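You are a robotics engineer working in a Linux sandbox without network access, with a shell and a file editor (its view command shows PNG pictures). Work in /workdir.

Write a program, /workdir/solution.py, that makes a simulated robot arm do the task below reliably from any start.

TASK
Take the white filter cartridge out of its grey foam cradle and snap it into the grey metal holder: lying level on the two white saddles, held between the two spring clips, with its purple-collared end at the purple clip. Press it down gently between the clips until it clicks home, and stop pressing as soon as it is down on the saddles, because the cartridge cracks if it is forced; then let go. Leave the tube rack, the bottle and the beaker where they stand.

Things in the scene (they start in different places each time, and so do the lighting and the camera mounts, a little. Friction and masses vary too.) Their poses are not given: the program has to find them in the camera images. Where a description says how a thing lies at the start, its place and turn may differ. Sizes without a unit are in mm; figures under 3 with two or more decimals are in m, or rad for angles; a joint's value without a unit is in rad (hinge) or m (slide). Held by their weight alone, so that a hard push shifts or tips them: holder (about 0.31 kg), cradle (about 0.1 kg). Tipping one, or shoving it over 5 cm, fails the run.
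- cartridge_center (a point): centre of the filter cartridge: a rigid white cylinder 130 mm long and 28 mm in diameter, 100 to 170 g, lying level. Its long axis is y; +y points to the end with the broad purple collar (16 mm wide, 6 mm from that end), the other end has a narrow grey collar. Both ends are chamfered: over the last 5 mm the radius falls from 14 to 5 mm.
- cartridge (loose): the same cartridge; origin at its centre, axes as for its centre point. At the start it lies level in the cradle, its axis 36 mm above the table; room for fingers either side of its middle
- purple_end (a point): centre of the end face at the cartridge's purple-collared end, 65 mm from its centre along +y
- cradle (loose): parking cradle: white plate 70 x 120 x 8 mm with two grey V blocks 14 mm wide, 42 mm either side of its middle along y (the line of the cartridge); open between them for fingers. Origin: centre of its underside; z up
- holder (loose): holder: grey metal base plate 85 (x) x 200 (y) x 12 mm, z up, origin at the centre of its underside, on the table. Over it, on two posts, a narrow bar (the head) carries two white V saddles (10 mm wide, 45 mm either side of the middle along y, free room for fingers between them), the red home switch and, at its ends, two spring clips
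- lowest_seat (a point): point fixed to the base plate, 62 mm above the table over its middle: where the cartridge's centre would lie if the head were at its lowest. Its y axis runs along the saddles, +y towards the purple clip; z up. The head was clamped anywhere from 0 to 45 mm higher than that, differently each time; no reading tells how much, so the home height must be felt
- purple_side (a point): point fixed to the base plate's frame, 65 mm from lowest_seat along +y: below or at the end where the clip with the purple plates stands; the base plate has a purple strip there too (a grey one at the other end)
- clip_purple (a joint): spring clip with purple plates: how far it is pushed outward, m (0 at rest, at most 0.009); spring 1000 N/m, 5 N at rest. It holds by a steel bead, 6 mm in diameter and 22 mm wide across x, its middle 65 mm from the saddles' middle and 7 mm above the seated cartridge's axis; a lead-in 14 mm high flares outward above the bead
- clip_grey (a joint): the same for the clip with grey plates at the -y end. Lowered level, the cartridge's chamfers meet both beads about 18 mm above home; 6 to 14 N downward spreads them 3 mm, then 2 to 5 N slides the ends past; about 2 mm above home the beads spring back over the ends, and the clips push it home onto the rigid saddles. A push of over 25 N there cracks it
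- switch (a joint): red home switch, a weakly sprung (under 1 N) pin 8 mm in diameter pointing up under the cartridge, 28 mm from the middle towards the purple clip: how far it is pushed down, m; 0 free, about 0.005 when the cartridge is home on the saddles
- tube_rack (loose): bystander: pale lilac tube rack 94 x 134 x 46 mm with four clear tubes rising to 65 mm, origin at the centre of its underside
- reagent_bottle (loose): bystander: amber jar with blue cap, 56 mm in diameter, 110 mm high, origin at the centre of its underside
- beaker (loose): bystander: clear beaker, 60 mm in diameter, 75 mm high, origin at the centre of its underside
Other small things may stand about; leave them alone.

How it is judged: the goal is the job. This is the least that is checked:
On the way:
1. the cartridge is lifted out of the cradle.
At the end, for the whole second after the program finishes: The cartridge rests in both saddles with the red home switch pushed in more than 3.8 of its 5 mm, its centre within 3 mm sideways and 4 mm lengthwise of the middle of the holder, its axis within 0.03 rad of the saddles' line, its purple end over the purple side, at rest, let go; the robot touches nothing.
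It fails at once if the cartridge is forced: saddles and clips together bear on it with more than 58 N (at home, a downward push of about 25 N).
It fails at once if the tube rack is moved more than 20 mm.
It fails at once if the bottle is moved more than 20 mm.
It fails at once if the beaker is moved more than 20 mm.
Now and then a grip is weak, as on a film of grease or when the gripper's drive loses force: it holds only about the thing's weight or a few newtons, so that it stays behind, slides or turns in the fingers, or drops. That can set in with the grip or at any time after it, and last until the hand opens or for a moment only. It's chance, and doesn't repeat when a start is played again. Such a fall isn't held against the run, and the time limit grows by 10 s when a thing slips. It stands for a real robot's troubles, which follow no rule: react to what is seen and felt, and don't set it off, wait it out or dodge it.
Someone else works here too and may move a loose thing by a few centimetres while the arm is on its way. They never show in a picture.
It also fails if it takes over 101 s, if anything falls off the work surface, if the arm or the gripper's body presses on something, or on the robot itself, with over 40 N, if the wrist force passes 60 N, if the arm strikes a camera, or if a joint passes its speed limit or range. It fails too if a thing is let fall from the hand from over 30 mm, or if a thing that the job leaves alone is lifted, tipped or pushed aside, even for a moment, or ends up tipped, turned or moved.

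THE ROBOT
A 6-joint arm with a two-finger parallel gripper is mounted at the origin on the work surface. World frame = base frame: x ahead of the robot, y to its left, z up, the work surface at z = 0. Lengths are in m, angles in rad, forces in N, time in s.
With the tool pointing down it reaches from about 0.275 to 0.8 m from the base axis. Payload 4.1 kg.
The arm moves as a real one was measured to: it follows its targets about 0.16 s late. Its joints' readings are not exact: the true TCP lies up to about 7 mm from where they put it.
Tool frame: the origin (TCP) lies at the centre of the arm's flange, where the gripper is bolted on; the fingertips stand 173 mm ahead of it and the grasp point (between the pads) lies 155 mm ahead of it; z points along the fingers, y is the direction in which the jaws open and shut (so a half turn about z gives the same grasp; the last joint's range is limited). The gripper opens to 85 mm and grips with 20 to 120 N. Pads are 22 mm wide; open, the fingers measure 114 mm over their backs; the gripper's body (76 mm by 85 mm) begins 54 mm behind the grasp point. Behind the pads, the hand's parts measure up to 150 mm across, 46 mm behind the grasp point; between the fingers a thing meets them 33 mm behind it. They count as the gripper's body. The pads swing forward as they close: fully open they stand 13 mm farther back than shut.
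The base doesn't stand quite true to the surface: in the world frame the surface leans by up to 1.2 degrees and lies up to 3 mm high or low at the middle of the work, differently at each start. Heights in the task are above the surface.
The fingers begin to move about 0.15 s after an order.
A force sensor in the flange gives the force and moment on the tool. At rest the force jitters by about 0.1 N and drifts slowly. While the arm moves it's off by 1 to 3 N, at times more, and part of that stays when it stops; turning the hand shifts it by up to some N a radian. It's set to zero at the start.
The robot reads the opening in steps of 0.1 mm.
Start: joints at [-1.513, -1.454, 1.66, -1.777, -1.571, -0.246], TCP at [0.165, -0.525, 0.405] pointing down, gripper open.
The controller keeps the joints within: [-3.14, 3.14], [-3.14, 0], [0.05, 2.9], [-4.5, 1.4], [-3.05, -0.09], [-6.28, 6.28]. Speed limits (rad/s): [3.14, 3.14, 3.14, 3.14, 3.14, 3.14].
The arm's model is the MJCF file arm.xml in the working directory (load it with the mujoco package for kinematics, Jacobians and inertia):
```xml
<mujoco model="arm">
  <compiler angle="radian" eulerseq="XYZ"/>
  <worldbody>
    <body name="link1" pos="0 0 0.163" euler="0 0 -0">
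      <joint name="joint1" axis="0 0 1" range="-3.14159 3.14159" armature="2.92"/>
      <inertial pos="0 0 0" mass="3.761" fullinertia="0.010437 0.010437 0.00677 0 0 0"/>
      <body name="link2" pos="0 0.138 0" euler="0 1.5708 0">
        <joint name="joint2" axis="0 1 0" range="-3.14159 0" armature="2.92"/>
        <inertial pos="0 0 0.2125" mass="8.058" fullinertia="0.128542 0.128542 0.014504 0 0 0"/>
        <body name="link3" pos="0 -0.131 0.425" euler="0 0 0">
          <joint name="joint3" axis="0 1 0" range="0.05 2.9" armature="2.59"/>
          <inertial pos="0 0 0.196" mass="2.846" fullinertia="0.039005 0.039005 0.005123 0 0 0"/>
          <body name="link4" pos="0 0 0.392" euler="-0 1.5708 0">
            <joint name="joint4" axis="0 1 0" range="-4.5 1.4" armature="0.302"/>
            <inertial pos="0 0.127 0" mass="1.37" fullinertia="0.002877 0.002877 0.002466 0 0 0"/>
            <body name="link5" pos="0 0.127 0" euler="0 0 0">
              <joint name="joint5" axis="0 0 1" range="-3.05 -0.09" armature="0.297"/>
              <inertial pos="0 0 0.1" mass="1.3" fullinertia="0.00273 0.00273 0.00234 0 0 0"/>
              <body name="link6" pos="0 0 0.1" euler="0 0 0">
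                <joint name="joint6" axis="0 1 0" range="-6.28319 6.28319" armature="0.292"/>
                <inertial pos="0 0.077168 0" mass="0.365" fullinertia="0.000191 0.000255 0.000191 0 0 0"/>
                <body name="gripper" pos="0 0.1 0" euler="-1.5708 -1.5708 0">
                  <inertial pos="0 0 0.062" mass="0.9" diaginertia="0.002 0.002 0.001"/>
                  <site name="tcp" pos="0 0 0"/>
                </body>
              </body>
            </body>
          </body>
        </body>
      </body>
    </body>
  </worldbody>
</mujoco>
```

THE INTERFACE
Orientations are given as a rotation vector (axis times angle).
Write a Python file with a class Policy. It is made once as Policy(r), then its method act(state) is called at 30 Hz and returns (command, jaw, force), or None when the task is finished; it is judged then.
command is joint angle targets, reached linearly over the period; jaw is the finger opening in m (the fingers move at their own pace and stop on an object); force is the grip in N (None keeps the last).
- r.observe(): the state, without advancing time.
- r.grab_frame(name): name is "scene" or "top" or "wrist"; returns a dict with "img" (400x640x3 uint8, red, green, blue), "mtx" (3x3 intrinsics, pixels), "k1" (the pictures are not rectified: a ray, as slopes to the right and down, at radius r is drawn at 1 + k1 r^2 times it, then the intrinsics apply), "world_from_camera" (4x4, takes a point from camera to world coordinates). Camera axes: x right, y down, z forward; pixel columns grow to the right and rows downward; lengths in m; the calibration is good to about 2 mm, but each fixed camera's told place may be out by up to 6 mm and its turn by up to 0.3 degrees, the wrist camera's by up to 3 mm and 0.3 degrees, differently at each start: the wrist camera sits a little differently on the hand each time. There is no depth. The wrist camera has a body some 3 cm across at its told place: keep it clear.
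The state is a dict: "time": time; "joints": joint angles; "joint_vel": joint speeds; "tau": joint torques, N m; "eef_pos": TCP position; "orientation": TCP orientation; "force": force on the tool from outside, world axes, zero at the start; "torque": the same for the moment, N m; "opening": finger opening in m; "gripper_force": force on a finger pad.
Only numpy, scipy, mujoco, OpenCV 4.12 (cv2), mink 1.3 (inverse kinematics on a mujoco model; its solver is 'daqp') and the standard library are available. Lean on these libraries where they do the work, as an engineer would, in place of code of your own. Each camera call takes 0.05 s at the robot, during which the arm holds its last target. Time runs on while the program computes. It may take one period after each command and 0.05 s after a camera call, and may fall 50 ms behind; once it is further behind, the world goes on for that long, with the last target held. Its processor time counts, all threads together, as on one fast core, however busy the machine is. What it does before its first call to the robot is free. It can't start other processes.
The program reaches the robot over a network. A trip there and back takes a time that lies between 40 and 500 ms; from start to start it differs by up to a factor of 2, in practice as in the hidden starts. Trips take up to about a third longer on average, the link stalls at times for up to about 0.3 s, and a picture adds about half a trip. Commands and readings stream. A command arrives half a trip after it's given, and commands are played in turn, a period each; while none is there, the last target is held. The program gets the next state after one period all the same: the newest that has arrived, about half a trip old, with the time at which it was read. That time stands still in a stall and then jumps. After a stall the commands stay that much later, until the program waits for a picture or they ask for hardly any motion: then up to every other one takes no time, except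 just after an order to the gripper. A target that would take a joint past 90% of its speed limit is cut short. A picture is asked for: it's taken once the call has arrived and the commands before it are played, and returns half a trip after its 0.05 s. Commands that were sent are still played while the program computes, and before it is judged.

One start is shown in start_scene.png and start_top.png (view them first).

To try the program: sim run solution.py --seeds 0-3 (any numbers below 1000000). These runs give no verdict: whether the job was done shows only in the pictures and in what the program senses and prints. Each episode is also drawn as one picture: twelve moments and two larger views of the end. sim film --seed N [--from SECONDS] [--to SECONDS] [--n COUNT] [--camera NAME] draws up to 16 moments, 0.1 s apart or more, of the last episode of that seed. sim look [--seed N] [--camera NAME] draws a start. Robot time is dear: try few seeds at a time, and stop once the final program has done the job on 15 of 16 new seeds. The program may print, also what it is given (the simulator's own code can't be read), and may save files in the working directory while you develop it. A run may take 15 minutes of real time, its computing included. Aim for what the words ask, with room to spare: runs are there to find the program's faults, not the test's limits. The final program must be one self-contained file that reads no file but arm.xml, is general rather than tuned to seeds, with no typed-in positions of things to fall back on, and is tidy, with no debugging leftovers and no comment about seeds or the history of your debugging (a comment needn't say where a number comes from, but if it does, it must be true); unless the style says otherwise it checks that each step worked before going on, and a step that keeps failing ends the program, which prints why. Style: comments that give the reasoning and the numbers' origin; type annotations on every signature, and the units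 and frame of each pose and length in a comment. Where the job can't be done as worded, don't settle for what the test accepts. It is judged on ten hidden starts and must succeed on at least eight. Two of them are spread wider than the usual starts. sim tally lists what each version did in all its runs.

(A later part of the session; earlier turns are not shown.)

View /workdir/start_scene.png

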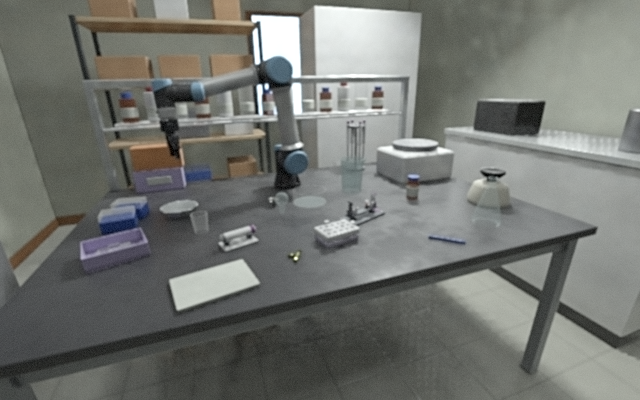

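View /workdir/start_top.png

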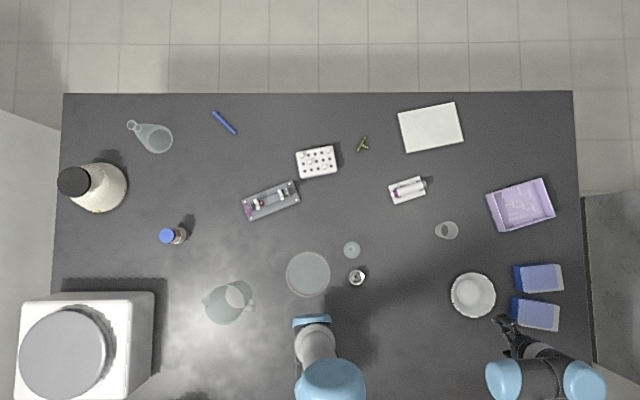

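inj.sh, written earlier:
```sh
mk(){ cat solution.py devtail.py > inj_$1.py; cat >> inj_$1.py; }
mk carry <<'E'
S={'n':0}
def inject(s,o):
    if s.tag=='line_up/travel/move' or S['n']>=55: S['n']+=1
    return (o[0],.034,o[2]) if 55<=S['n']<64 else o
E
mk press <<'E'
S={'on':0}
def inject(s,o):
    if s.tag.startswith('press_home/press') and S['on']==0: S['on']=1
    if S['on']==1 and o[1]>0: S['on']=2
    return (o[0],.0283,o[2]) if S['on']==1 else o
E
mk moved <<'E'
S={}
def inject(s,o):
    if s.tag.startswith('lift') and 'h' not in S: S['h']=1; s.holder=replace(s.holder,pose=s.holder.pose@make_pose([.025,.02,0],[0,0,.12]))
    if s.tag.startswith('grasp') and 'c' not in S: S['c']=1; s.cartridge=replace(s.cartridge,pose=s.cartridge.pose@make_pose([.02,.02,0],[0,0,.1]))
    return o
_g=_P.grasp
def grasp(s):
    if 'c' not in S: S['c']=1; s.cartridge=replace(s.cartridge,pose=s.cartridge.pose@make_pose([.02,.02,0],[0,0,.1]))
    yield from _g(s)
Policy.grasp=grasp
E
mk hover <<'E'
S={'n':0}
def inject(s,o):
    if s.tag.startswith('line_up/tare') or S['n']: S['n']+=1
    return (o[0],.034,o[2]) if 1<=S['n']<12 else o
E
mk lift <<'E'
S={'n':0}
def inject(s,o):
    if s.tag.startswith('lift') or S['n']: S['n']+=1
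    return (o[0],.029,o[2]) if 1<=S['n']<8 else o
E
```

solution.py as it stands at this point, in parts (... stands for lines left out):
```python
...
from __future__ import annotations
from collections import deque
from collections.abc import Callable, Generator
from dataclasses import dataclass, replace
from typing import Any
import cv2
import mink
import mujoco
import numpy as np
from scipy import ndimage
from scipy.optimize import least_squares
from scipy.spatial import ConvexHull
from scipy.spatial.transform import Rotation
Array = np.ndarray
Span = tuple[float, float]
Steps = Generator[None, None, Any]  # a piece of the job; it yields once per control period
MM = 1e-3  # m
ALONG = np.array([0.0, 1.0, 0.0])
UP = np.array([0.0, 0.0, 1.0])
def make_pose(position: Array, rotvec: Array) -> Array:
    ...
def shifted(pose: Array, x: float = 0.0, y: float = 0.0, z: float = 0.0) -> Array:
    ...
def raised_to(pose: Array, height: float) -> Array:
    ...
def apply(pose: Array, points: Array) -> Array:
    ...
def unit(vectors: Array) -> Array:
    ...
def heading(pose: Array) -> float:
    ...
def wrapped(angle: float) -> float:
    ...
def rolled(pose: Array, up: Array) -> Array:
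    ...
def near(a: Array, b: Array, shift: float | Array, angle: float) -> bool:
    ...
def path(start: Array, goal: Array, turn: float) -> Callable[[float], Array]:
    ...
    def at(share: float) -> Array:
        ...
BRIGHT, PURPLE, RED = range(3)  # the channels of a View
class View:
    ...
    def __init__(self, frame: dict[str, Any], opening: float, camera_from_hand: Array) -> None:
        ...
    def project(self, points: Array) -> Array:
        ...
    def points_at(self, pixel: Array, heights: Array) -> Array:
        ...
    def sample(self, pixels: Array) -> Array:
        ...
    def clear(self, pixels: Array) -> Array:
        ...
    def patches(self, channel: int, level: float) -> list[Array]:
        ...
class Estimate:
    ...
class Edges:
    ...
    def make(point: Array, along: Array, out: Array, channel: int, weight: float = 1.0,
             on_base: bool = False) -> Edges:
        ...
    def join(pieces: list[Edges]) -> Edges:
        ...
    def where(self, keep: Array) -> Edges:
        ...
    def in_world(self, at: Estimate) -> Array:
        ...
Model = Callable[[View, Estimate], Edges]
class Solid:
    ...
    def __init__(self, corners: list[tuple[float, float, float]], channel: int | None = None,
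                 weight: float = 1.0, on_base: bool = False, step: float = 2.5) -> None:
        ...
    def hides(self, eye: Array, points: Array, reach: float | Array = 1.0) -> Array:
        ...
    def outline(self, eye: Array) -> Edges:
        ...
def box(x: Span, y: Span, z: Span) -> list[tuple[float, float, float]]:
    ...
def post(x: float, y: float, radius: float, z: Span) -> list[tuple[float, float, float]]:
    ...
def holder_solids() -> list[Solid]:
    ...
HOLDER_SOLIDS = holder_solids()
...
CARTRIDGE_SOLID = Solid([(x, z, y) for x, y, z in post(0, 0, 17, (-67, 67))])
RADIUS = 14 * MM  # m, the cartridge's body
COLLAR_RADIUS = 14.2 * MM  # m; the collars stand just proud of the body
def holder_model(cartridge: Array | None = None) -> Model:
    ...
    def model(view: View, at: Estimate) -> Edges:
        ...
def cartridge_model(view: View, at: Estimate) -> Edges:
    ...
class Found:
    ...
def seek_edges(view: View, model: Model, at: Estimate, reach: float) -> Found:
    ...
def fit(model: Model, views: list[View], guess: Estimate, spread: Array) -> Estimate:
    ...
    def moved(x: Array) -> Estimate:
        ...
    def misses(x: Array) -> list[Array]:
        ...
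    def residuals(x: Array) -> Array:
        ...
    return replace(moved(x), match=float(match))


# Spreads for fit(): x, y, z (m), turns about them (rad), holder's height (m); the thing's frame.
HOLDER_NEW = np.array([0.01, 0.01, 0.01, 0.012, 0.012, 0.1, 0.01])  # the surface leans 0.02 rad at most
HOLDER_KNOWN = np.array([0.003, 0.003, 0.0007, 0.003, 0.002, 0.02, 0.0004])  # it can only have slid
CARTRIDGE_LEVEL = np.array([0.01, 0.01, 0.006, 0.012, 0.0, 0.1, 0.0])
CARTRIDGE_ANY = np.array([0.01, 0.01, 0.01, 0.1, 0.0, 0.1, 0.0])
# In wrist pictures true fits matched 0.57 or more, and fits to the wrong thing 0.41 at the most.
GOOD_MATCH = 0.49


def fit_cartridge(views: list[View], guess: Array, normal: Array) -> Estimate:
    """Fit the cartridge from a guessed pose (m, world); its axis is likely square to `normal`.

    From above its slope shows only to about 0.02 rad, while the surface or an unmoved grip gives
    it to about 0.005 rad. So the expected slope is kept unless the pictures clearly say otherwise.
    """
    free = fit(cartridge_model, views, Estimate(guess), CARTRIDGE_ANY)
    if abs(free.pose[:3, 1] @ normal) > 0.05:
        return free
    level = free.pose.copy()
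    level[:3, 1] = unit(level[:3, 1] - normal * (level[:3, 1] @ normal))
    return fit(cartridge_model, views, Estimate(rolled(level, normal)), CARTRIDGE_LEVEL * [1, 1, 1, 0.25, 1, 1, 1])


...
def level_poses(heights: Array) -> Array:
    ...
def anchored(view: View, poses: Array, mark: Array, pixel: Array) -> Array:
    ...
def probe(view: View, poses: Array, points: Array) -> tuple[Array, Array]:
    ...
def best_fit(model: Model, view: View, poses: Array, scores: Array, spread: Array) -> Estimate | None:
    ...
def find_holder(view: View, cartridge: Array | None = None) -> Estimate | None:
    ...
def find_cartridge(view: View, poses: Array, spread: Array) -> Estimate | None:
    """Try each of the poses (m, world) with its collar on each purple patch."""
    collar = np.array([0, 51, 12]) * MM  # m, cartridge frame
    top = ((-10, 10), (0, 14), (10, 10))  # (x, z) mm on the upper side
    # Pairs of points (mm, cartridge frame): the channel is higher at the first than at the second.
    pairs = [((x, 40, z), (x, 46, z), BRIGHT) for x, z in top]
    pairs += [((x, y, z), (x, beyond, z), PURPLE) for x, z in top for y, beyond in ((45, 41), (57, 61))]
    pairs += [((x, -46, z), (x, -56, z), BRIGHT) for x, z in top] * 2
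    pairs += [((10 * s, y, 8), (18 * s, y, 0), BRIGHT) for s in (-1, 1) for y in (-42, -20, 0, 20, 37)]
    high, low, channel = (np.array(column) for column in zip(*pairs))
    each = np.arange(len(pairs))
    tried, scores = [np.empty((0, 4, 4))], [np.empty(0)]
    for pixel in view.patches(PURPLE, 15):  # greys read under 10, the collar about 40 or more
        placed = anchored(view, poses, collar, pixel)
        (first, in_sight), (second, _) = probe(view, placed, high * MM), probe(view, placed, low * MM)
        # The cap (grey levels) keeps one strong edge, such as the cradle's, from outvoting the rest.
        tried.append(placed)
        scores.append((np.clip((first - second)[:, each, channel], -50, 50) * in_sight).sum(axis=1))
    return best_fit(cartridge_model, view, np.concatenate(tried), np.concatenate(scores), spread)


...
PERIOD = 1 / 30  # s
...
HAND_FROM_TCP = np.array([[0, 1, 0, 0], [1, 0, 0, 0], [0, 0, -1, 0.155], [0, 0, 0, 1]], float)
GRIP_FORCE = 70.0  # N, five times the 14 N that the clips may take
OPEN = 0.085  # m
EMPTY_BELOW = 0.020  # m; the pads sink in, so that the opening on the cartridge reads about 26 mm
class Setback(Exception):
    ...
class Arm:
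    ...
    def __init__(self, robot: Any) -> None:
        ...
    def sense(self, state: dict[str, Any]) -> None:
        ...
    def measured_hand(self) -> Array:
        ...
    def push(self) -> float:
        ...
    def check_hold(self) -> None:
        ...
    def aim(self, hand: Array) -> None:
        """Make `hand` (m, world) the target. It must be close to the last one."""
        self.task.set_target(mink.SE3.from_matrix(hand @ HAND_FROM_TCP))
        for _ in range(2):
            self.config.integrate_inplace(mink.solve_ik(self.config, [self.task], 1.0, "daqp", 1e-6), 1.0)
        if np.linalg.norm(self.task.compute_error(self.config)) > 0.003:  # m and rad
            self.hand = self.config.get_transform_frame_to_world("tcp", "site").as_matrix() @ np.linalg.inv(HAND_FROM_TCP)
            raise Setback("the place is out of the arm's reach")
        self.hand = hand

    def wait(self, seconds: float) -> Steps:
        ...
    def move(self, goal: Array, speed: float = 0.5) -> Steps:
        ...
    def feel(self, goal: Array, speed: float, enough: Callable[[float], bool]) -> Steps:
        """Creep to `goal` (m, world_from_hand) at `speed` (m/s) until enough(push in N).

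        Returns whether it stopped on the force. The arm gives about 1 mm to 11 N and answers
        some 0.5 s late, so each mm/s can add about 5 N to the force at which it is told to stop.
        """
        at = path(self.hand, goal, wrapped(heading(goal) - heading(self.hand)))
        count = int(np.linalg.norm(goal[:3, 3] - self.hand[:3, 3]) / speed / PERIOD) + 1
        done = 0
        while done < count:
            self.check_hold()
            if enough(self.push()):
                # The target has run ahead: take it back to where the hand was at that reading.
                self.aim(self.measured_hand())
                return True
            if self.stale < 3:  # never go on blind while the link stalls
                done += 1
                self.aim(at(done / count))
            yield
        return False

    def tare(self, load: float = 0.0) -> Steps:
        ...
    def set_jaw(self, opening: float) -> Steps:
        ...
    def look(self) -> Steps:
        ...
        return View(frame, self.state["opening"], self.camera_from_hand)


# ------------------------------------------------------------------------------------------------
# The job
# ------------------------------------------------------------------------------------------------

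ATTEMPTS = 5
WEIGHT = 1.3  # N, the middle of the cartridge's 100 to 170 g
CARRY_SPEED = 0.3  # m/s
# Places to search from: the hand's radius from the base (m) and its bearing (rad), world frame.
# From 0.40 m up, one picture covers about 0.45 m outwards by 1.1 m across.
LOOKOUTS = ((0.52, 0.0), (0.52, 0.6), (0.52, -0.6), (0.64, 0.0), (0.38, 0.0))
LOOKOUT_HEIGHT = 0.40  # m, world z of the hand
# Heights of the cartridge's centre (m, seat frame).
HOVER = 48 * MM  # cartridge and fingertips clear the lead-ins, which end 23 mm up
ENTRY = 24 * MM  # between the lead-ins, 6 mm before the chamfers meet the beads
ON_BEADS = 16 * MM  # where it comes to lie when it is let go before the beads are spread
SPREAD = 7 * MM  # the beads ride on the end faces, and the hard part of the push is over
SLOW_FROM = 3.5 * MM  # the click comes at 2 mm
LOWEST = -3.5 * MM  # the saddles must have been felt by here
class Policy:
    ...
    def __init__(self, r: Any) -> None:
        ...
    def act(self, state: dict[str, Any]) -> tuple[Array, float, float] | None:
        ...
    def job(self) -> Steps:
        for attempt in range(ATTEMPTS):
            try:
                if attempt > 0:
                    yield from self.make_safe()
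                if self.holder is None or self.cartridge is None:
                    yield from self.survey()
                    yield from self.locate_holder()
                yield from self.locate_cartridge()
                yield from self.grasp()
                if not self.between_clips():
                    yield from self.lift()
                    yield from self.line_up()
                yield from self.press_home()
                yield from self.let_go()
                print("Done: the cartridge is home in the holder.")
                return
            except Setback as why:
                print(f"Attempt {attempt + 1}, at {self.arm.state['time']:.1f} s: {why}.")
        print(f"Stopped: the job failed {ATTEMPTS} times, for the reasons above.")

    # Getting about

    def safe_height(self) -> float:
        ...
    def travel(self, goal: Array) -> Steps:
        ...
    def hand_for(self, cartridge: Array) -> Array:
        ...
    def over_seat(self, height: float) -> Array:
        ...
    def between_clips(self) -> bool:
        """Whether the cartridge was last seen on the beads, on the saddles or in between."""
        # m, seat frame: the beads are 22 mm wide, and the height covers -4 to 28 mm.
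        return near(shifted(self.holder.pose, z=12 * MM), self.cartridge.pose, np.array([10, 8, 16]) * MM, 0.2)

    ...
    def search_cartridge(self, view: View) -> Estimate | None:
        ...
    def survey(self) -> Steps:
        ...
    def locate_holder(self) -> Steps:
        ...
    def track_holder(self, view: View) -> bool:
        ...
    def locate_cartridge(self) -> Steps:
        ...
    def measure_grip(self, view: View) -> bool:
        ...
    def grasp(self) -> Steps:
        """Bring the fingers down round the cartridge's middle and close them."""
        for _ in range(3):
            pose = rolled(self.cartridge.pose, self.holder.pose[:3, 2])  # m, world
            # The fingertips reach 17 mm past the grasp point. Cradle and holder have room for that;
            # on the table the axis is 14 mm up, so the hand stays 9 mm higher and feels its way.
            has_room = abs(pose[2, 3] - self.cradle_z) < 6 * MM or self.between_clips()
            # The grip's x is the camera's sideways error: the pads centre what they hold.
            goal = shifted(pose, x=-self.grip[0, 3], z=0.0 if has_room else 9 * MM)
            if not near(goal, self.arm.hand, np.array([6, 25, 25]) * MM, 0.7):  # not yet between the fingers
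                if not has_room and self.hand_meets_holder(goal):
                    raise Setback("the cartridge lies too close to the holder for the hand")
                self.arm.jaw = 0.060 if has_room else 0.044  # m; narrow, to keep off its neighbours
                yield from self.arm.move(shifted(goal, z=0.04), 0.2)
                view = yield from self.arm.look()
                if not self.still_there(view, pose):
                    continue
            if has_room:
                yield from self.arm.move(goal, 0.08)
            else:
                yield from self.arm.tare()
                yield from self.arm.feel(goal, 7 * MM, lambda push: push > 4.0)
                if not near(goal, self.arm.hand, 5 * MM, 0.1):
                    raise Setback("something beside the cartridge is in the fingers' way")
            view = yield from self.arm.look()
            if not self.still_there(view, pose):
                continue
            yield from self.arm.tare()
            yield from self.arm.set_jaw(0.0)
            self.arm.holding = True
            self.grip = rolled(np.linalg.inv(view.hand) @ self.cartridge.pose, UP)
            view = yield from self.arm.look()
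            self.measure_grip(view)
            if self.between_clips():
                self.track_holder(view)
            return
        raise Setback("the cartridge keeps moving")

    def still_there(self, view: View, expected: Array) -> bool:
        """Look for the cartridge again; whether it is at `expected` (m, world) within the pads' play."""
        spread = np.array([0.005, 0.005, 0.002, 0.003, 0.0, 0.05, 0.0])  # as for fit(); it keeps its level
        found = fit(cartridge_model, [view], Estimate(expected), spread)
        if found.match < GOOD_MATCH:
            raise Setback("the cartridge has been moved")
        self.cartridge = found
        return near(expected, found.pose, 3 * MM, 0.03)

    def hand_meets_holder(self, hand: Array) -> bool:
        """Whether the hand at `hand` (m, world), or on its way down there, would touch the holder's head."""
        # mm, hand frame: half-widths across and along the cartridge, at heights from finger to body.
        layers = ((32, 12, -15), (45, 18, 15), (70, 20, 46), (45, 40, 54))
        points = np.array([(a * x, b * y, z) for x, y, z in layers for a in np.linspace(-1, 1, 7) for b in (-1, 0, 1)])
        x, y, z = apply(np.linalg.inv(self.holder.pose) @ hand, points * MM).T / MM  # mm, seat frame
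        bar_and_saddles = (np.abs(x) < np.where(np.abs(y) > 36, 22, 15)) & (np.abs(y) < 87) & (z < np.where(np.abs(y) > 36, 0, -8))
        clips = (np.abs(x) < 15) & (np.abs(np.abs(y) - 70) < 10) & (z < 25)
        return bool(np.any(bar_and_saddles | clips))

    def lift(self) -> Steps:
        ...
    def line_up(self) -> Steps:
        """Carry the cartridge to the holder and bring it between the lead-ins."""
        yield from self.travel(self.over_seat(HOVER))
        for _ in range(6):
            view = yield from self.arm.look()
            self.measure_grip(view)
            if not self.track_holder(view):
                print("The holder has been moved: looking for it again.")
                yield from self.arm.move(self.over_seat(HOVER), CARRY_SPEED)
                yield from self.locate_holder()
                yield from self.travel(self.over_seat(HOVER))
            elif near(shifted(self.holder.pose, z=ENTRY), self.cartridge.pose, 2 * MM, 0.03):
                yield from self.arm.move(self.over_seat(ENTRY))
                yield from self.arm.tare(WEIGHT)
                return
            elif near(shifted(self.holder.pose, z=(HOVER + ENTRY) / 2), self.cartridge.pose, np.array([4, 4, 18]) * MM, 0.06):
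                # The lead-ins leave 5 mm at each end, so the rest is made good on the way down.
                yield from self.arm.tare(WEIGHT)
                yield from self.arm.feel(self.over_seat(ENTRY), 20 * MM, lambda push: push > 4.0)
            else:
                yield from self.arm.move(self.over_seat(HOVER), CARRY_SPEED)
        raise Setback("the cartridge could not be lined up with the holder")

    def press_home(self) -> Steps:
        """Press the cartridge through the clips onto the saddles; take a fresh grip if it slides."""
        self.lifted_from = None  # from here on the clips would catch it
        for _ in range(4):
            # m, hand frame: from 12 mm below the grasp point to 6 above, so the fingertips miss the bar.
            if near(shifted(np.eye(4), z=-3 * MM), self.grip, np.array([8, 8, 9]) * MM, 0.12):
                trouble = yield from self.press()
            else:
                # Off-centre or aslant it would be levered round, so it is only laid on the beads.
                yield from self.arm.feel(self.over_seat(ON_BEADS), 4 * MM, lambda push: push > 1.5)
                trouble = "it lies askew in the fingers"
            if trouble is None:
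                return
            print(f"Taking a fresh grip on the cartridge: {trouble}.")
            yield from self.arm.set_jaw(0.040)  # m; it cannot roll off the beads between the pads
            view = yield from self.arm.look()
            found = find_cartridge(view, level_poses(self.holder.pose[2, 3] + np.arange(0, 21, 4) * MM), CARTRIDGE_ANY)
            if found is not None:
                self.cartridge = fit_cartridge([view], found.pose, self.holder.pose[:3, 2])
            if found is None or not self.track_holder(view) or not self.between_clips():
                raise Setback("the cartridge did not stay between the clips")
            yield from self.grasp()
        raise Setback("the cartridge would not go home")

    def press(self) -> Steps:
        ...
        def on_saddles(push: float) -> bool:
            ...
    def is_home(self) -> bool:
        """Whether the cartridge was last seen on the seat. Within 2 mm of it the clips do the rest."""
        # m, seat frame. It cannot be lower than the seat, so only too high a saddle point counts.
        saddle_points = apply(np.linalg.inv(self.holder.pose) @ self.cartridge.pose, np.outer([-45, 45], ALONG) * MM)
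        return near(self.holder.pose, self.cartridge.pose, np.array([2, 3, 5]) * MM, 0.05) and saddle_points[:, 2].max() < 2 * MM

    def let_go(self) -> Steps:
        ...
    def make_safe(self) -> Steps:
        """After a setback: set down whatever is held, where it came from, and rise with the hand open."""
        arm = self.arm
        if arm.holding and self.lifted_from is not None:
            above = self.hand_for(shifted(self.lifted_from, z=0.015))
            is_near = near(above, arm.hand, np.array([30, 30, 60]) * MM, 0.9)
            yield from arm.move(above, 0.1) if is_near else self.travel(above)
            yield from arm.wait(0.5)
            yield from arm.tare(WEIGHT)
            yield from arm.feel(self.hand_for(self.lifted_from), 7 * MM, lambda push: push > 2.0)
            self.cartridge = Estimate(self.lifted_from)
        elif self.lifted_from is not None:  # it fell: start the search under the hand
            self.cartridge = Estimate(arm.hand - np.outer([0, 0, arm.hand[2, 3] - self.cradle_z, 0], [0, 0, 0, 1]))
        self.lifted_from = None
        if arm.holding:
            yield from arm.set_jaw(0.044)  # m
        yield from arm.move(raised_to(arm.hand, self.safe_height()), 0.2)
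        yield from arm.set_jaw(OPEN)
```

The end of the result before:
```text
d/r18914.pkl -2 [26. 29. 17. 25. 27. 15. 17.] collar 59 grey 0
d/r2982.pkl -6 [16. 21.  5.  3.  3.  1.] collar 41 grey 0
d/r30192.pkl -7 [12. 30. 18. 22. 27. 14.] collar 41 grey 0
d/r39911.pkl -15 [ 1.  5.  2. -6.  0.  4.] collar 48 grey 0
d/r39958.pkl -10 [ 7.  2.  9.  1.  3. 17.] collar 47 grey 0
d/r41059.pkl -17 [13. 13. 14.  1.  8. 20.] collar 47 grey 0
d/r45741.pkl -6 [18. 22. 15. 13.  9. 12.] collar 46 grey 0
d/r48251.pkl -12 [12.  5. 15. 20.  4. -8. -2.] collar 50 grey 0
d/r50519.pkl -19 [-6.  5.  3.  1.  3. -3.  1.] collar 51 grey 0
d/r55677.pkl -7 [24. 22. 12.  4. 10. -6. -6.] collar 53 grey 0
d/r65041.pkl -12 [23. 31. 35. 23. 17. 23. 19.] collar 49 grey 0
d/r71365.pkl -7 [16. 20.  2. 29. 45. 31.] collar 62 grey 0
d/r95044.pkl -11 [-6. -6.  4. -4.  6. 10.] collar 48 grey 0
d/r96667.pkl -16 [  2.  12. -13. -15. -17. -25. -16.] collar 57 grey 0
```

```bash
cd /workdir; python - <<'E'
s=open('solution.py').read()
def rep(a,b):
    global s
    assert s.count(a)==1,(s.count(a),a); s=s.replace(a,b)
rep('''    From above its slope shows only to about 0.02 rad, while the surface or an unmoved grip gives
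    it to about 0.005 rad. So the expected slope is kept unless the pictures clearly say otherwise.''',
'''    Seen from above its slope scatters by up to 0.04 rad; the surface or an unmoved grip gives it
    much better. So the expected slope is kept unless the pictures clearly say otherwise.''')
rep("@ normal) > 0.05:","@ normal) > 0.07:  # rad")
rep('''    return fit(cartridge_model, views, Estimate(rolled(level, normal)), CARTRIDGE_LEVEL * [1, 1, 1, 0.25, 1, 1, 1])''',
'''    return fit(cartridge_model, views, Estimate(rolled(level, normal)), CARTRIDGE_SLOPE_KNOWN)''')
rep('''CARTRIDGE_ANY = np''','''CARTRIDGE_SLOPE_KNOWN = np.array([0.01, 0.01, 0.006, 0.003, 0.0, 0.1, 0.0])
CARTRIDGE_UNMOVED = np.array([0.005, 0.005, 0.002, 0.003, 0.0, 0.05, 0.0])
CARTRIDGE_ANY = np''')
rep('''        spread = np.array([0.005, 0.005, 0.002, 0.003, 0.0, 0.05, 0.0])  # as for fit(); it keeps its level
        found = fit(cartridge_model, [view], Estimate(expected), spread)''','''        found = fit(cartridge_model, [view], Estimate(expected), CARTRIDGE_UNMOVED)''')
rep('''        count = int(np.linalg.norm(goal[:3, 3] - self.hand[:3, 3]) / speed / PERIOD) + 1
''','''        ends = np.outer([-65, 65], ALONG) * MM  # m, hand frame: a held cartridge's ends go furthest
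        count = int(np.linalg.norm(apply(goal, ends) - apply(self.hand, ends), axis=1).max() / speed / PERIOD) + 1
''')
rep('''        # m, seat frame: the beads are 22 mm wide, and the height covers -4 to 28 mm.
        return near(shifted(self.holder.pose, z=12 * MM), self.cartridge.pose, np.array([10, 8, 16]) * MM, 0.2)''',
'''        # m, seat frame: the beads are 22 mm wide, and the height covers -4 to 28 mm. With one end
        # home and the other on its bead it slopes by nearly 0.2 rad.
        return near(shifted(self.holder.pose, z=12 * MM), self.cartridge.pose, np.array([10, 8, 16]) * MM, 0.3)''')
rep('''ATTEMPTS = 5
''','''ATTEMPTS = 5
LAST_START = 87.0  # s; of the 101 s, even the shortest new attempt takes about 14
''')
rep('''                print(f"Attempt {attempt + 1}, at {self.arm.state['time']:.1f} s: {why}.")
        print(f"Stopped: the job failed {ATTEMPTS} times, for the reasons above.")''',
'''                print(f"Attempt {attempt + 1}, at {self.arm.state['time']:.1f} s: {why}.")
            if self.arm.state["time"] > LAST_START:
                print("Stopped: there is no time for another attempt.")
                return
        print(f"Stopped: the job failed {ATTEMPTS} times, for the reasons above.")''')
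rep('''        bar_and_saddles = (np.abs(x) < np.where(np.abs(y) > 36, 22, 15)) & (np.abs(y) < 87) & (z < np.where(np.abs(y) > 36, 0, -8))
        clips = (np.abs(x) < 15) & (np.abs(np.abs(y) - 70) < 10) & (z < 25)
        return bool(np.any(bar_and_saddles | clips))''','''        # Each with about 2 mm to spare, and solid down to the table.
        bar_and_switch = (np.abs(x) < 15) & (np.abs(y) < 87) & (z < -8)
        saddles = (np.abs(x) < 22) & (np.abs(np.abs(y) - 45) < 9) & (z < 0)
        clips = (np.abs(x) < 15) & (np.abs(np.abs(y) - 70) < 10) & (z < 25)
        return bool(np.any(bar_and_switch | saddles | clips))''')
rep('''        # mm, hand frame: half-widths across and along the cartridge, at heights from finger to body.
''','''        # mm, hand frame: rough half-widths in x and y at four heights, from fingertip to body.
''')
rep('''            above = self.hand_for(shifted(self.lifted_from, z=0.015))
            is_near = near(above, arm.hand, np.array([30, 30, 60]) * MM, 0.9)
            yield from arm.move(above, 0.1) if is_near else self.travel(above)
            yield from arm.wait(0.5)
''','''            above = self.hand_for(shifted(self.lifted_from, z=0.015))  # m, world_from_hand
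            if near(above, arm.hand, np.array([30, 30, 60]) * MM, 0.9):  # it has only just been lifted
                yield from arm.move(above, 0.1)
            else:
                yield from self.travel(above)
            yield from arm.wait(0.5)
''')
rep('''            self.cartridge = Estimate(arm.hand - np.outer([0, 0, arm.hand[2, 3] - self.cradle_z, 0], [0, 0, 0, 1]))''',
'''            self.cartridge = Estimate(shifted(arm.hand, z=self.cradle_z - arm.hand[2, 3]))''')
rep('''        if np.linalg.norm(self.task.compute_error(self.config)) > 0.003:  # m and rad
            self.hand = self.config.get_transform_frame_to_world("tcp", "site").as_matrix() @ np.linalg.inv(HAND_FROM_TCP)
            raise''','''        if np.linalg.norm(self.task.compute_error(self.config)) > 0.003:  # m and rad
            self.config.update(before)
            raise''')
rep('''        self.task.set_target(mink''','''        before = self.config.q.copy()  # rad
        self.task.set_target(mink''')
rep('''        for _ in range(2):
            self.config.integrate''','''        for _ in range(3):
            self.config.integrate''')
rep('''        return near(self.holder.pose, self.cartridge.pose, np.array([2, 3, 5]) * MM, 0.05) and saddle_points[:, 2].max() < 2 * MM''',
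'''        centred = near(self.holder.pose, self.cartridge.pose, np.array([2, 3, 5]) * MM, 0.05)
        return centred and bool(saddle_points[:, 2].max() < 2 * MM)''')
rep('''            elif near(shifted(self.holder.pose, z=(HOVER + ENTRY) / 2), self.cartridge.pose, np.array([4, 4, 18]) * MM, 0.06):''',
'''            elif near(shifted(self.holder.pose, z=(HOVER + ENTRY) / 2), self.cartridge.pose, chute, 0.06):''')
rep('''        yield from self.travel(self.over_seat(HOVER))
        for _ in range(6):''','''        chute = np.array([4, 4, 18]) * MM  # m, seat frame: half-sizes of the way down from HOVER to ENTRY
        yield from self.travel(self.over_seat(HOVER))
        for _ in range(6):''')
rep('''            found = find_cartridge(view, level_poses(self.holder.pose[2, 3] + np.arange(0, 21, 4) * MM), CARTRIDGE_ANY)
''','''            heights = self.holder.pose[2, 3] + np.arange(0, 21, 4) * MM  # m, world: from saddles to beads
            found = find_cartridge(view, level_poses(heights), CARTRIDGE_ANY)
''')
rep("# greys read under 10, the collar about 40 or more","# greys read about 0, the collar 41 or more")
open('solution.py','w').write(s)
E
cat >> inj.sh <<'X'
mk turn <<'E'
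S={}
_g=_P.grasp
def grasp(s):
    if S: yield from _g(s); return
    S['c']=1; a=s.arm; goal=s.cartridge.pose@make_pose([0,.004,.001],[.3,0,0]); a.jaw=.06
    yield from a.move(shifted(goal,z=.04),.2); yield from a.move(goal,.08); yield from a.wait(.5); yield from a.set_jaw(0); a.holding=True; yield from a.wait(.4)
def lift(s):
    s.lifted_from=s.cartridge.pose; a=s.arm
    yield from a.move(raised_to(a.hand,.1),.1); yield from a.move(shifted(s.cartridge.pose,z=.07)); s.grip=np.eye(4)
    s.measure_grip((yield from a.look()))
Policy.grasp=grasp; Policy.lift=lift
E
X
bash inj.sh; sim run inj_turn.py --seeds 25; awk 'length>120{print FILENAME": "FNR": "length}' solution.py; sed -n '/^# The arm/,$p' solution.py
```

```text
seed 25: ran (41.12 s, 0.62 s of it while the program computed)
  peaks (forces smoothed over 0.04 s; joint_speed as a share of its limit): {'wrist_N': 6.94, 'joint_speed': 0.59}
  printed:
    Taking a fresh grip on the cartridge: it lies askew in the fingers.
    Done: the cartridge is home in the holder.
    saved r50232
    13.8 lift/look/wait grip [-0.7, -4.8, -6.1, -232.6, -0.5, 4.6] 0.74 SLIP
    35.8 press_home/press/look/wait home True [-0.0, 0.0, -1.1, 0.2, -1.4, -2.5] 0.81 0.87
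    39.7 let_go/look/wait home True [0.1, 0.1, -0.4, 10.0, -1.4, -0.5] 0.89 0.79
seed 25 drawn, picture: /workdir/pics/film_21_25.png
1 run
# The arm
# ------------------------------------------------------------------------------------------------

PERIOD = 1 / 30  # s
# m; the grasp point is 155 mm ahead of the flange, and the camera is on the tool's +x side.
HAND_FROM_TCP = np.array([[0, 1, 0, 0], [1, 0, 0, 0], [0, 0, -1, 0.155], [0, 0, 0, 1]], float)
GRIP_FORCE = 70.0  # N, five times the 14 N that the clips may take
OPEN = 0.085  # m
EMPTY_BELOW = 0.020  # m; the pads sink in, so that the opening on the cartridge reads about 26 mm


class Setback(Exception):
    """A step did not work. The job is taken up again from a safe state."""


class Arm:
    """Straight moves of the hand, the gripper, the wrist camera and the force sensor."""

    def __init__(self, robot: Any) -> None:
        self.config = mink.Configuration(mujoco.MjModel.from_xml_path("arm.xml"))
        self.task = mink.FrameTask("tcp", "site", position_cost=1.0, orientation_cost=1.0)
        self.robot = robot
        self.state = robot.observe()
        self.config.update(self.state["joints"])
        self.hand = self.measured_hand()  # m, world_from_hand as commanded
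        # m; the arm is still, so the picture and the state belong to the same pose.
        self.camera_from_hand = np.linalg.inv(robot.grab_frame("wrist")["world_from_camera"]) @ self.hand
        self.jaw = OPEN  # m, as commanded
        self.holding = False
        self.forces: deque[Array] = deque([self.state["force"]], maxlen=8)  # N, world
        self.zero = np.zeros(3)  # N, world: the reading when nothing bears on the hand
        self.stale = 0  # periods since the last new reading

    def sense(self, state: dict[str, Any]) -> None:
        self.stale = self.stale + 1 if state["time"] == self.state["time"] else 0
        self.state = state
        if not self.stale:
            self.forces.append(np.asarray(state["force"]))

    def measured_hand(self) -> Array:
        """world_from_hand (m) by the newest joint readings."""
        return make_pose(self.state["eef_pos"], self.state["orientation"]) @ np.linalg.inv(HAND_FROM_TCP)

    def push(self) -> float:
        """How hard the hand presses down (N); the median of three readings, against spikes."""
        return float(np.median([force[2] for force in list(self.forces)[-3:]]) - self.zero[2])

    def check_hold(self) -> None:
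        if self.holding and self.state["opening"] < EMPTY_BELOW:
            self.holding = False
            raise Setback("the cartridge is no longer between the fingers")

    def aim(self, hand: Array) -> None:
        """Make `hand` (m, world) the target. It must be close to the last one."""
        before = self.config.q.copy()  # rad
        self.task.set_target(mink.SE3.from_matrix(hand @ HAND_FROM_TCP))
        for _ in range(3):
            self.config.integrate_inplace(mink.solve_ik(self.config, [self.task], 1.0, "daqp", 1e-6), 1.0)
        if np.linalg.norm(self.task.compute_error(self.config)) > 0.003:  # m and rad
            self.config.update(before)
            raise Setback("the place is out of the arm's reach")
        self.hand = hand

    def wait(self, seconds: float) -> Steps:
        for _ in range(round(seconds / PERIOD)):
            yield

    def move(self, goal: Array, speed: float = 0.5) -> Steps:
        """Minimum-jerk move to `goal` (m, world_from_hand), at `speed` (m/s) at the most."""
        turn = wrapped(heading(goal) - heading(self.hand))  # rad
        swing = np.arctan2(goal[1, 3], goal[0, 3]) - np.arctan2(self.hand[1, 3], self.hand[0, 3])  # rad, joint 1
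        last_joint = self.config.q[5] + swing - turn  # rad, about where it would end
        if abs(last_joint) > 5.6:  # its range ends at 6.28: go the other way round
            turn += 2 * np.pi * np.sign(last_joint)
        at = path(self.hand, goal, turn)
        distance = np.linalg.norm(goal[:3, 3] - self.hand[:3, 3])  # m
        tilt = np.arccos(min(goal[:3, 2] @ self.hand[:3, 2], 1.0))  # rad
        # The profile peaks at 1.875 times its mean speed, and at 5.77 distance / time^2, which is
        # held to 1 m/s^2. The last joint gets 2 of its 3.14 rad/s, a tilt 0.8 rad/s.
        seconds = max(0.2, np.sqrt(5.77 * distance),
                      1.875 * max(distance / speed, abs(turn) / 2, abs(turn - swing) / 2, tilt / 0.8))
        for u in np.linspace(0, 1, int(seconds / PERIOD) + 2)[1:]:
            self.check_hold()
            self.aim(at(u**3 * (10 - 15 * u + 6 * u * u)))
            yield

    def feel(self, goal: Array, speed: float, enough: Callable[[float], bool]) -> Steps:
        """Creep to `goal` (m, world_from_hand) at `speed` (m/s) until enough(push in N).

        Returns whether it stopped on the force. The arm gives about 1 mm to 11 N and answers
        some 0.5 s late, so each mm/s can add about 5 N to the force at which it is told to stop.
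        """
        at = path(self.hand, goal, wrapped(heading(goal) - heading(self.hand)))
        ends = np.outer([-65, 65], ALONG) * MM  # m, hand frame: a held cartridge's ends go furthest
        count = int(np.linalg.norm(apply(goal, ends) - apply(self.hand, ends), axis=1).max() / speed / PERIOD) + 1
        done = 0
        while done < count:
            self.check_hold()
            if enough(self.push()):
                # The target has run ahead: take it back to where the hand was at that reading.
                self.aim(self.measured_hand())
                return True
            if self.stale < 3:  # never go on blind while the link stalls
                done += 1
                self.aim(at(done / count))
            yield
        return False

    def tare(self, load: float = 0.0) -> Steps:
        """Zero the force at rest, with `load` (N) hanging in the hand. Its bias varies with the pose."""
        yield from self.wait(0.3)
        self.zero = np.mean(self.forces, axis=0) + load * UP

    def set_jaw(self, opening: float) -> Steps:
        """Order an opening (m) and give the fingers their 0.15 s delay and their stroke."""
        self.holding = False
        self.jaw = opening
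        yield from self.wait(0.45)

    def look(self) -> Steps:
        """Let the arm catch up with its target, and return a wrist View."""
        yield from self.wait(0.27)
        frame = self.robot.grab_frame("wrist")
        self.sense(self.robot.observe())
        self.check_hold()
        return View(frame, self.state["opening"], self.camera_from_hand)


# ------------------------------------------------------------------------------------------------
# The job
# ------------------------------------------------------------------------------------------------

ATTEMPTS = 5
LAST_START = 87.0  # s; of the 101 s, even the shortest new attempt takes about 14
WEIGHT = 1.3  # N, the middle of the cartridge's 100 to 170 g
CARRY_SPEED = 0.3  # m/s
# Places to search from: the hand's radius from the base (m) and its bearing (rad), world frame.
# From 0.40 m up, one picture covers about 0.45 m outwards by 1.1 m across.
LOOKOUTS = ((0.52, 0.0), (0.52, 0.6), (0.52, -0.6), (0.64, 0.0), (0.38, 0.0))
LOOKOUT_HEIGHT = 0.40  # m, world z of the hand
# Heights of the cartridge's centre (m, seat frame).
HOVER = 48 * MM  # cartridge and fingertips clear the lead-ins, which end 23 mm up
ENTRY = 24 * MM  # between the lead-ins, 6 mm before the chamfers meet the beads
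ON_BEADS = 16 * MM  # where it comes to lie when it is let go before the beads are spread
SPREAD = 7 * MM  # the beads ride on the end faces, and the hard part of the push is over
SLOW_FROM = 3.5 * MM  # the click comes at 2 mm
LOWEST = -3.5 * MM  # the saddles must have been felt by here


class Policy:
    """Runs the job as a generator, one step for each call of act()."""

    def __init__(self, r: Any) -> None:
        self.arm = Arm(r)
        self.holder: Estimate | None = None
        self.cartridge: Estimate | None = None  # where it was last seen
        self.cradle_z: float | None = None  # m, world z of the cartridge as it first lay
        self.lifted_from: Array | None = None  # m, world_from_cartridge; set while it is in the air
        self.grip = np.eye(4)  # m, hand_from_cartridge as last seen
        self.steps = self.job()

    def act(self, state: dict[str, Any]) -> tuple[Array, float, float] | None:
        self.arm.sense(state)
        try:
            next(self.steps)
        except StopIteration:
            return None
        return self.arm.config.q.copy(), self.arm.jaw, GRIP_FORCE

    def job(self) -> Steps:
        for attempt in range(ATTEMPTS):
            try:
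                if attempt > 0:
                    yield from self.make_safe()
                if self.holder is None or self.cartridge is None:
                    yield from self.survey()
                    yield from self.locate_holder()
                yield from self.locate_cartridge()
                yield from self.grasp()
                if not self.between_clips():
                    yield from self.lift()
                    yield from self.line_up()
                yield from self.press_home()
                yield from self.let_go()
                print("Done: the cartridge is home in the holder.")
                return
            except Setback as why:
                print(f"Attempt {attempt + 1}, at {self.arm.state['time']:.1f} s: {why}.")
            if self.arm.state["time"] > LAST_START:
                print("Stopped: there is no time for another attempt.")
                return
        print(f"Stopped: the job failed {ATTEMPTS} times, for the reasons above.")

    # Getting about

    def safe_height(self) -> float:
        """World z (m) at which the hand and a held cartridge clear the 110 mm bottle and the holder."""
        seat = 0.115 if self.holder is None else self.holder.pose[2, 3]  # m; if unknown, the highest
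        return max(0.145, seat + HOVER)

    def travel(self, goal: Array) -> Steps:
        """Take the hand to `goal` (m, world): up, over and down, as far as it is below the safe height."""
        height = self.safe_height()
        speed = CARRY_SPEED if self.arm.holding else 0.6  # m/s
        if self.arm.hand[2, 3] < height - 5 * MM:
            yield from self.arm.move(raised_to(self.arm.hand, height), speed)
        if goal[2, 3] < height - 5 * MM:
            yield from self.arm.move(raised_to(goal, height), speed)
        yield from self.arm.move(goal, speed)

    def hand_for(self, cartridge: Array) -> Array:
        """world_from_hand (m) that puts the held cartridge at the given pose (m, world)."""
        return cartridge @ np.linalg.inv(self.grip)

    def over_seat(self, height: float) -> Array:
        """world_from_hand (m) that puts the held cartridge `height` (m) above the seat."""
        return self.hand_for(shifted(self.holder.pose, z=height))

    def between_clips(self) -> bool:
        """Whether the cartridge was last seen on the beads, on the saddles or in between."""
        # m, seat frame: the beads are 22 mm wide, and the height covers -4 to 28 mm. With one end
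        # home and the other on its bead it slopes by nearly 0.2 rad.
        return near(shifted(self.holder.pose, z=12 * MM), self.cartridge.pose, np.array([10, 8, 16]) * MM, 0.3)

    # Looking

    def search_cartridge(self, view: View) -> Estimate | None:
        """Find the loose cartridge: in the cradle at first, later wherever it may have fallen."""
        if self.cradle_z is None:
            return find_cartridge(view, level_poses(np.array([30, 42]) * MM), CARTRIDGE_LEVEL)
        heights = self.cradle_z + np.array([-22, -11, 0, 20]) * MM  # m, world; on the table it is 22 mm lower
        if self.holder is not None:
            heights = np.append(heights, self.holder.pose[2, 3] + np.array([0.0, ON_BEADS]))
        return find_cartridge(view, level_poses(heights), CARTRIDGE_ANY)

    def survey(self) -> Steps:
        """Find from high up whichever of the two things is missing."""
        for radius, bearing in LOOKOUTS:
            position = np.array([radius * np.cos(bearing), radius * np.sin(bearing), LOOKOUT_HEIGHT])  # m, world
            yield from self.travel(make_pose(position, (bearing - np.pi / 2) * UP))  # camera outwards
            view = yield from self.arm.look()
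            self.holder = self.holder or find_holder(view)
            self.cartridge = self.cartridge or self.search_cartridge(view)
            if self.holder and self.cartridge:
                return
        raise Setback(f"the {'cartridge' if self.holder else 'holder'} is nowhere to be seen")

    def locate_holder(self) -> Steps:
        """Measure the holder from close by; from its side, so that parallax shows the head's height."""
        side = 1.0 if apply(np.linalg.inv(self.holder.pose), self.arm.hand[:3, 3])[0] > 0 else -1.0
        side *= 0.08 if self.arm.holding else 0.05  # m; further if it has to be seen past the cartridge
        # m, seat frame: set back, so that the fingers do not hide the grey end.
        for x, z in ((side, 0.09), (-side, 0.09), (1.5 * side, 0.18)):
            yield from self.travel(shifted(self.holder.pose, x, -0.045, z))
            view = yield from self.arm.look()
            if self.arm.holding:
                self.measure_grip(view)
            found = find_holder(view, self.cartridge.pose)
            if found is None and self.track_holder(view):  # the switch may be covered
                return
            if found is not None:
                self.holder = found
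                return
        self.holder = None
        raise Setback("the holder is not where it was seen")

    def track_holder(self, view: View) -> bool:
        """Refine the holder's pose past the cartridge. False if it is no longer about there."""
        found = fit(holder_model(self.cartridge.pose), [view], self.holder, HOLDER_KNOWN)
        if found.match > GOOD_MATCH:
            self.holder = found
        return found.match > GOOD_MATCH

    def locate_cartridge(self) -> Steps:
        """Find the cartridge in two pictures that agree, so that it is known to lie still."""
        earlier: View | None = None
        for _ in range(5):
            expected = self.cartridge.pose
            above = make_pose(expected[:3, 3], heading(expected) * UP)
            # m, cartridge frame: the second picture is from 50 mm further along, for parallax.
            aside = shifted(above, 0.0, -0.045 if earlier is None else 0.005, 0.07)
            yield from self.travel(raised_to(aside, self.safe_height()))
            view = yield from self.arm.look()
            self.cartridge = self.search_cartridge(view)
            if self.cartridge is None:
                raise Setback("the cartridge is not where it was last seen")
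            if earlier is not None:
                both = fit_cartridge([earlier, view], self.cartridge.pose, self.holder.pose[:3, 2])
                if both.match > GOOD_MATCH and near(expected, both.pose, np.array([4, 4, 10]) * MM, 0.2):
                    self.cartridge = both
                    self.cradle_z = self.cradle_z or both.pose[2, 3]
                    return
            earlier = view if earlier is None else None
        raise Setback("the cartridge keeps moving")

    def measure_grip(self, view: View) -> bool:
        """See how the cartridge lies in the hand. Returns whether it has slipped since the last look."""
        last = self.grip
        found = fit_cartridge([view], view.hand @ last, (view.hand @ last)[:3, 2])
        if found.match < 0.7:
            # The pads let it slide up or down (m) and pivot (rad); the collar's place gives the rest.
            poses = np.array([view.hand @ make_pose(z * UP, np.array([pitch, 0.0, yaw]))
                              for z in np.arange(-16, 17, 4) * MM
                              for pitch in np.linspace(-0.7, 0.7, 15) for yaw in (-0.1, 0.0, 0.1)])
            other = find_cartridge(view, poses, CARTRIDGE_ANY)
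            found = other if other is not None and other.match > found.match + 0.05 else found
        grip = rolled(np.linalg.inv(view.hand) @ found.pose, UP)
        if found.match < GOOD_MATCH or not near(np.eye(4), grip, np.array([8, 25, 25]) * MM, 0.8):
            raise Setback("the cartridge cannot be made out in the hand")
        self.grip = grip
        self.cartridge = replace(found, pose=view.hand @ grip)
        return not near(last, grip, 2.5 * MM, 0.06)  # several times the scatter of the measurement

    # Handling

    def grasp(self) -> Steps:
        """Bring the fingers down round the cartridge's middle and close them."""
        for _ in range(3):
            pose = rolled(self.cartridge.pose, self.holder.pose[:3, 2])  # m, world
            # The fingertips reach 17 mm past the grasp point. Cradle and holder have room for that;
            # on the table the axis is 14 mm up, so the hand stays 9 mm higher and feels its way.
            has_room = abs(pose[2, 3] - self.cradle_z) < 6 * MM or self.between_clips()
            # The grip's x is the camera's sideways error: the pads centre what they hold.
            goal = shifted(pose, x=-self.grip[0, 3], z=0.0 if has_room else 9 * MM)
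            if not near(goal, self.arm.hand, np.array([6, 25, 25]) * MM, 0.7):  # not yet between the fingers
                if not has_room and self.hand_meets_holder(goal):
                    raise Setback("the cartridge lies too close to the holder for the hand")
                self.arm.jaw = 0.060 if has_room else 0.044  # m; narrow, to keep off its neighbours
                yield from self.arm.move(shifted(goal, z=0.04), 0.2)
                view = yield from self.arm.look()
                if not self.still_there(view, pose):
                    continue
            if has_room:
                yield from self.arm.move(goal, 0.08)
            else:
                yield from self.arm.tare()
                yield from self.arm.feel(goal, 7 * MM, lambda push: push > 4.0)
                if not near(goal, self.arm.hand, 5 * MM, 0.1):
                    raise Setback("something beside the cartridge is in the fingers' way")
            view = yield from self.arm.look()
            if not self.still_there(view, pose):
                continue
            yield from self.arm.tare()
            yield from self.arm.set_jaw(0.0)
            self.arm.holding = True
            self.grip = rolled(np.linalg.inv(view.hand) @ self.cartridge.pose, UP)
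            view = yield from self.arm.look()
            self.measure_grip(view)
            if self.between_clips():
                self.track_holder(view)
            return
        raise Setback("the cartridge keeps moving")

    def still_there(self, view: View, expected: Array) -> bool:
        """Look for the cartridge again; whether it is at `expected` (m, world) within the pads' play."""
        found = fit(cartridge_model, [view], Estimate(expected), CARTRIDGE_UNMOVED)
        if found.match < GOOD_MATCH:
            raise Setback("the cartridge has been moved")
        self.cartridge = found
        return near(expected, found.pose, 3 * MM, 0.03)

    def hand_meets_holder(self, hand: Array) -> bool:
        """Whether the hand at `hand` (m, world), or on its way down there, would touch the holder's head."""
        # mm, hand frame: rough half-widths in x and y at four heights, from fingertip to body.
        layers = ((32, 12, -15), (45, 18, 15), (70, 20, 46), (45, 40, 54))
        points = np.array([(a * x, b * y, z) for x, y, z in layers for a in np.linspace(-1, 1, 7) for b in (-1, 0, 1)])
        x, y, z = apply(np.linalg.inv(self.holder.pose) @ hand, points * MM).T / MM  # mm, seat frame
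        # Each with about 2 mm to spare, and solid down to the table.
        bar_and_switch = (np.abs(x) < 15) & (np.abs(y) < 87) & (z < -8)
        saddles = (np.abs(x) < 22) & (np.abs(np.abs(y) - 45) < 9) & (z < 0)
        clips = (np.abs(x) < 15) & (np.abs(np.abs(y) - 70) < 10) & (z < 25)
        return bool(np.any(bar_and_switch | saddles | clips))

    def lift(self) -> Steps:
        """Lift the cartridge clear, and see that it came along unmoved."""
        self.lifted_from = self.cartridge.pose
        yield from self.arm.move(shifted(self.arm.hand, z=0.03), 0.1)
        if self.measure_grip((yield from self.arm.look())):
            raise Setback("the cartridge slipped in the fingers as it was lifted")

    def line_up(self) -> Steps:
        """Carry the cartridge to the holder and bring it between the lead-ins."""
        chute = np.array([4, 4, 18]) * MM  # m, seat frame: half-sizes of the way down from HOVER to ENTRY
        yield from self.travel(self.over_seat(HOVER))
        for _ in range(6):
            view = yield from self.arm.look()
            self.measure_grip(view)
            if not self.track_holder(view):
                print("The holder has been moved: looking for it again.")
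                yield from self.arm.move(self.over_seat(HOVER), CARRY_SPEED)
                yield from self.locate_holder()
                yield from self.travel(self.over_seat(HOVER))
            elif near(shifted(self.holder.pose, z=ENTRY), self.cartridge.pose, 2 * MM, 0.03):
                yield from self.arm.move(self.over_seat(ENTRY))
                yield from self.arm.tare(WEIGHT)
                return
            elif near(shifted(self.holder.pose, z=(HOVER + ENTRY) / 2), self.cartridge.pose, chute, 0.06):
                # The lead-ins leave 5 mm at each end, so the rest is made good on the way down.
                yield from self.arm.tare(WEIGHT)
                yield from self.arm.feel(self.over_seat(ENTRY), 20 * MM, lambda push: push > 4.0)
            else:
                yield from self.arm.move(self.over_seat(HOVER), CARRY_SPEED)
        raise Setback("the cartridge could not be lined up with the holder")

    def press_home(self) -> Steps:
        """Press the cartridge through the clips onto the saddles; take a fresh grip if it slides."""
        self.lifted_from = None  # from here on the clips would catch it
        for _ in range(4):
            # m, hand frame: from 12 mm below the grasp point to 6 above, so the fingertips miss the bar.
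            if near(shifted(np.eye(4), z=-3 * MM), self.grip, np.array([8, 8, 9]) * MM, 0.12):
                trouble = yield from self.press()
            else:
                # Off-centre or aslant it would be levered round, so it is only laid on the beads.
                yield from self.arm.feel(self.over_seat(ON_BEADS), 4 * MM, lambda push: push > 1.5)
                trouble = "it lies askew in the fingers"
            if trouble is None:
                return
            print(f"Taking a fresh grip on the cartridge: {trouble}.")
            yield from self.arm.set_jaw(0.040)  # m; it cannot roll off the beads between the pads
            view = yield from self.arm.look()
            heights = self.holder.pose[2, 3] + np.arange(0, 21, 4) * MM  # m, world: from saddles to beads
            found = find_cartridge(view, level_poses(heights), CARTRIDGE_ANY)
            if found is not None:
                self.cartridge = fit_cartridge([view], found.pose, self.holder.pose[:3, 2])
            if found is None or not self.track_holder(view) or not self.between_clips():
                raise Setback("the cartridge did not stay between the clips")
            yield from self.grasp()
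        raise Setback("the cartridge would not go home")

    def press(self) -> Steps:
        """One push. Returns None once the saddles are felt, or else what went wrong."""
        arm = self.arm
        if apply(np.linalg.inv(self.holder.pose), self.cartridge.pose[:3, 3])[2] > SPREAD + 2 * MM:
            # Spreading the beads takes 14 N at the most.
            if (yield from arm.feel(self.over_seat(SPREAD), 4 * MM, lambda push: push > 17.0)):
                return "it jammed above the beads"
            # A slide in the fingers feels just like the slide past the beads; only a picture tells.
            view = yield from arm.look()
            if self.measure_grip(view):
                return "it slid in the fingers"
            self.track_holder(view)

        least = np.inf  # N, the smallest push so far

        def on_saddles(push: float) -> bool:
            # Sliding takes 2 to 5 N. Then the click pulls, and the saddles push back. A rise from a
            # pull to 4.5 N is theirs (an end that clicks late drags less), and so is 9 N in any case.
            nonlocal least
            least = min(least, push)
            return push > (4.5 if least < -1.0 else 9.0)

        felt = False
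        for height, speed in ((SLOW_FROM, 2.5 * MM), (LOWEST, 1.2 * MM)):  # m, m/s
            goal = self.over_seat(height)
            if not felt and goal[2, 3] < arm.hand[2, 3]:
                felt = yield from arm.feel(goal, speed, on_saddles)
        view = yield from arm.look()
        self.measure_grip(view)
        self.track_holder(view)
        if self.is_home():
            return None
        return "it stopped short of the saddles" if felt else "it slid in the fingers"

    def is_home(self) -> bool:
        """Whether the cartridge was last seen on the seat. Within 2 mm of it the clips do the rest."""
        # m, seat frame. It cannot be lower than the seat, so only too high a saddle point counts.
        saddle_points = apply(np.linalg.inv(self.holder.pose) @ self.cartridge.pose, np.outer([-45, 45], ALONG) * MM)
        centred = near(self.holder.pose, self.cartridge.pose, np.array([2, 3, 5]) * MM, 0.05)
        return centred and bool(saddle_points[:, 2].max() < 2 * MM)

    def let_go(self) -> Steps:
        """Open, rise clear, and see from both sides that the cartridge stayed home."""
        yield from self.arm.set_jaw(0.060)  # m
        yield from self.arm.move(shifted(self.arm.hand, z=HOVER), 0.12)
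        self.arm.jaw = OPEN
        views = []
        for x in (0.04, -0.04):  # m, seat frame; the parallax shows the height of each end
            yield from self.arm.move(raised_to(shifted(self.holder.pose, x, -0.045, 0.065), self.safe_height()))
            views.append((yield from self.arm.look()))
        self.holder = fit(holder_model(self.cartridge.pose), views, self.holder, HOLDER_KNOWN)
        self.cartridge = fit(cartridge_model, views, self.cartridge, CARTRIDGE_ANY)
        if min(self.cartridge.match, self.holder.match) < GOOD_MATCH or not self.is_home():
            raise Setback("the cartridge is not home after it was let go")

    def make_safe(self) -> Steps:
        """After a setback: set down whatever is held, where it came from, and rise with the hand open."""
        arm = self.arm
        if arm.holding and self.lifted_from is not None:
            above = self.hand_for(shifted(self.lifted_from, z=0.015))  # m, world_from_hand
            if near(above, arm.hand, np.array([30, 30, 60]) * MM, 0.9):  # it has only just been lifted
                yield from arm.move(above, 0.1)
            else:
                yield from self.travel(above)
            yield from arm.wait(0.5)
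            yield from arm.tare(WEIGHT)
            yield from arm.feel(self.hand_for(self.lifted_from), 7 * MM, lambda push: push > 2.0)
            self.cartridge = Estimate(self.lifted_from)
        elif self.lifted_from is not None:  # it fell: start the search under the hand
            self.cartridge = Estimate(shifted(arm.hand, z=self.cradle_z - arm.hand[2, 3]))
        self.lifted_from = None
        if arm.holding:
            yield from arm.set_jaw(0.044)  # m
        yield from arm.move(raised_to(arm.hand, self.safe_height()), 0.2)
        yield from arm.set_jaw(OPEN)
```

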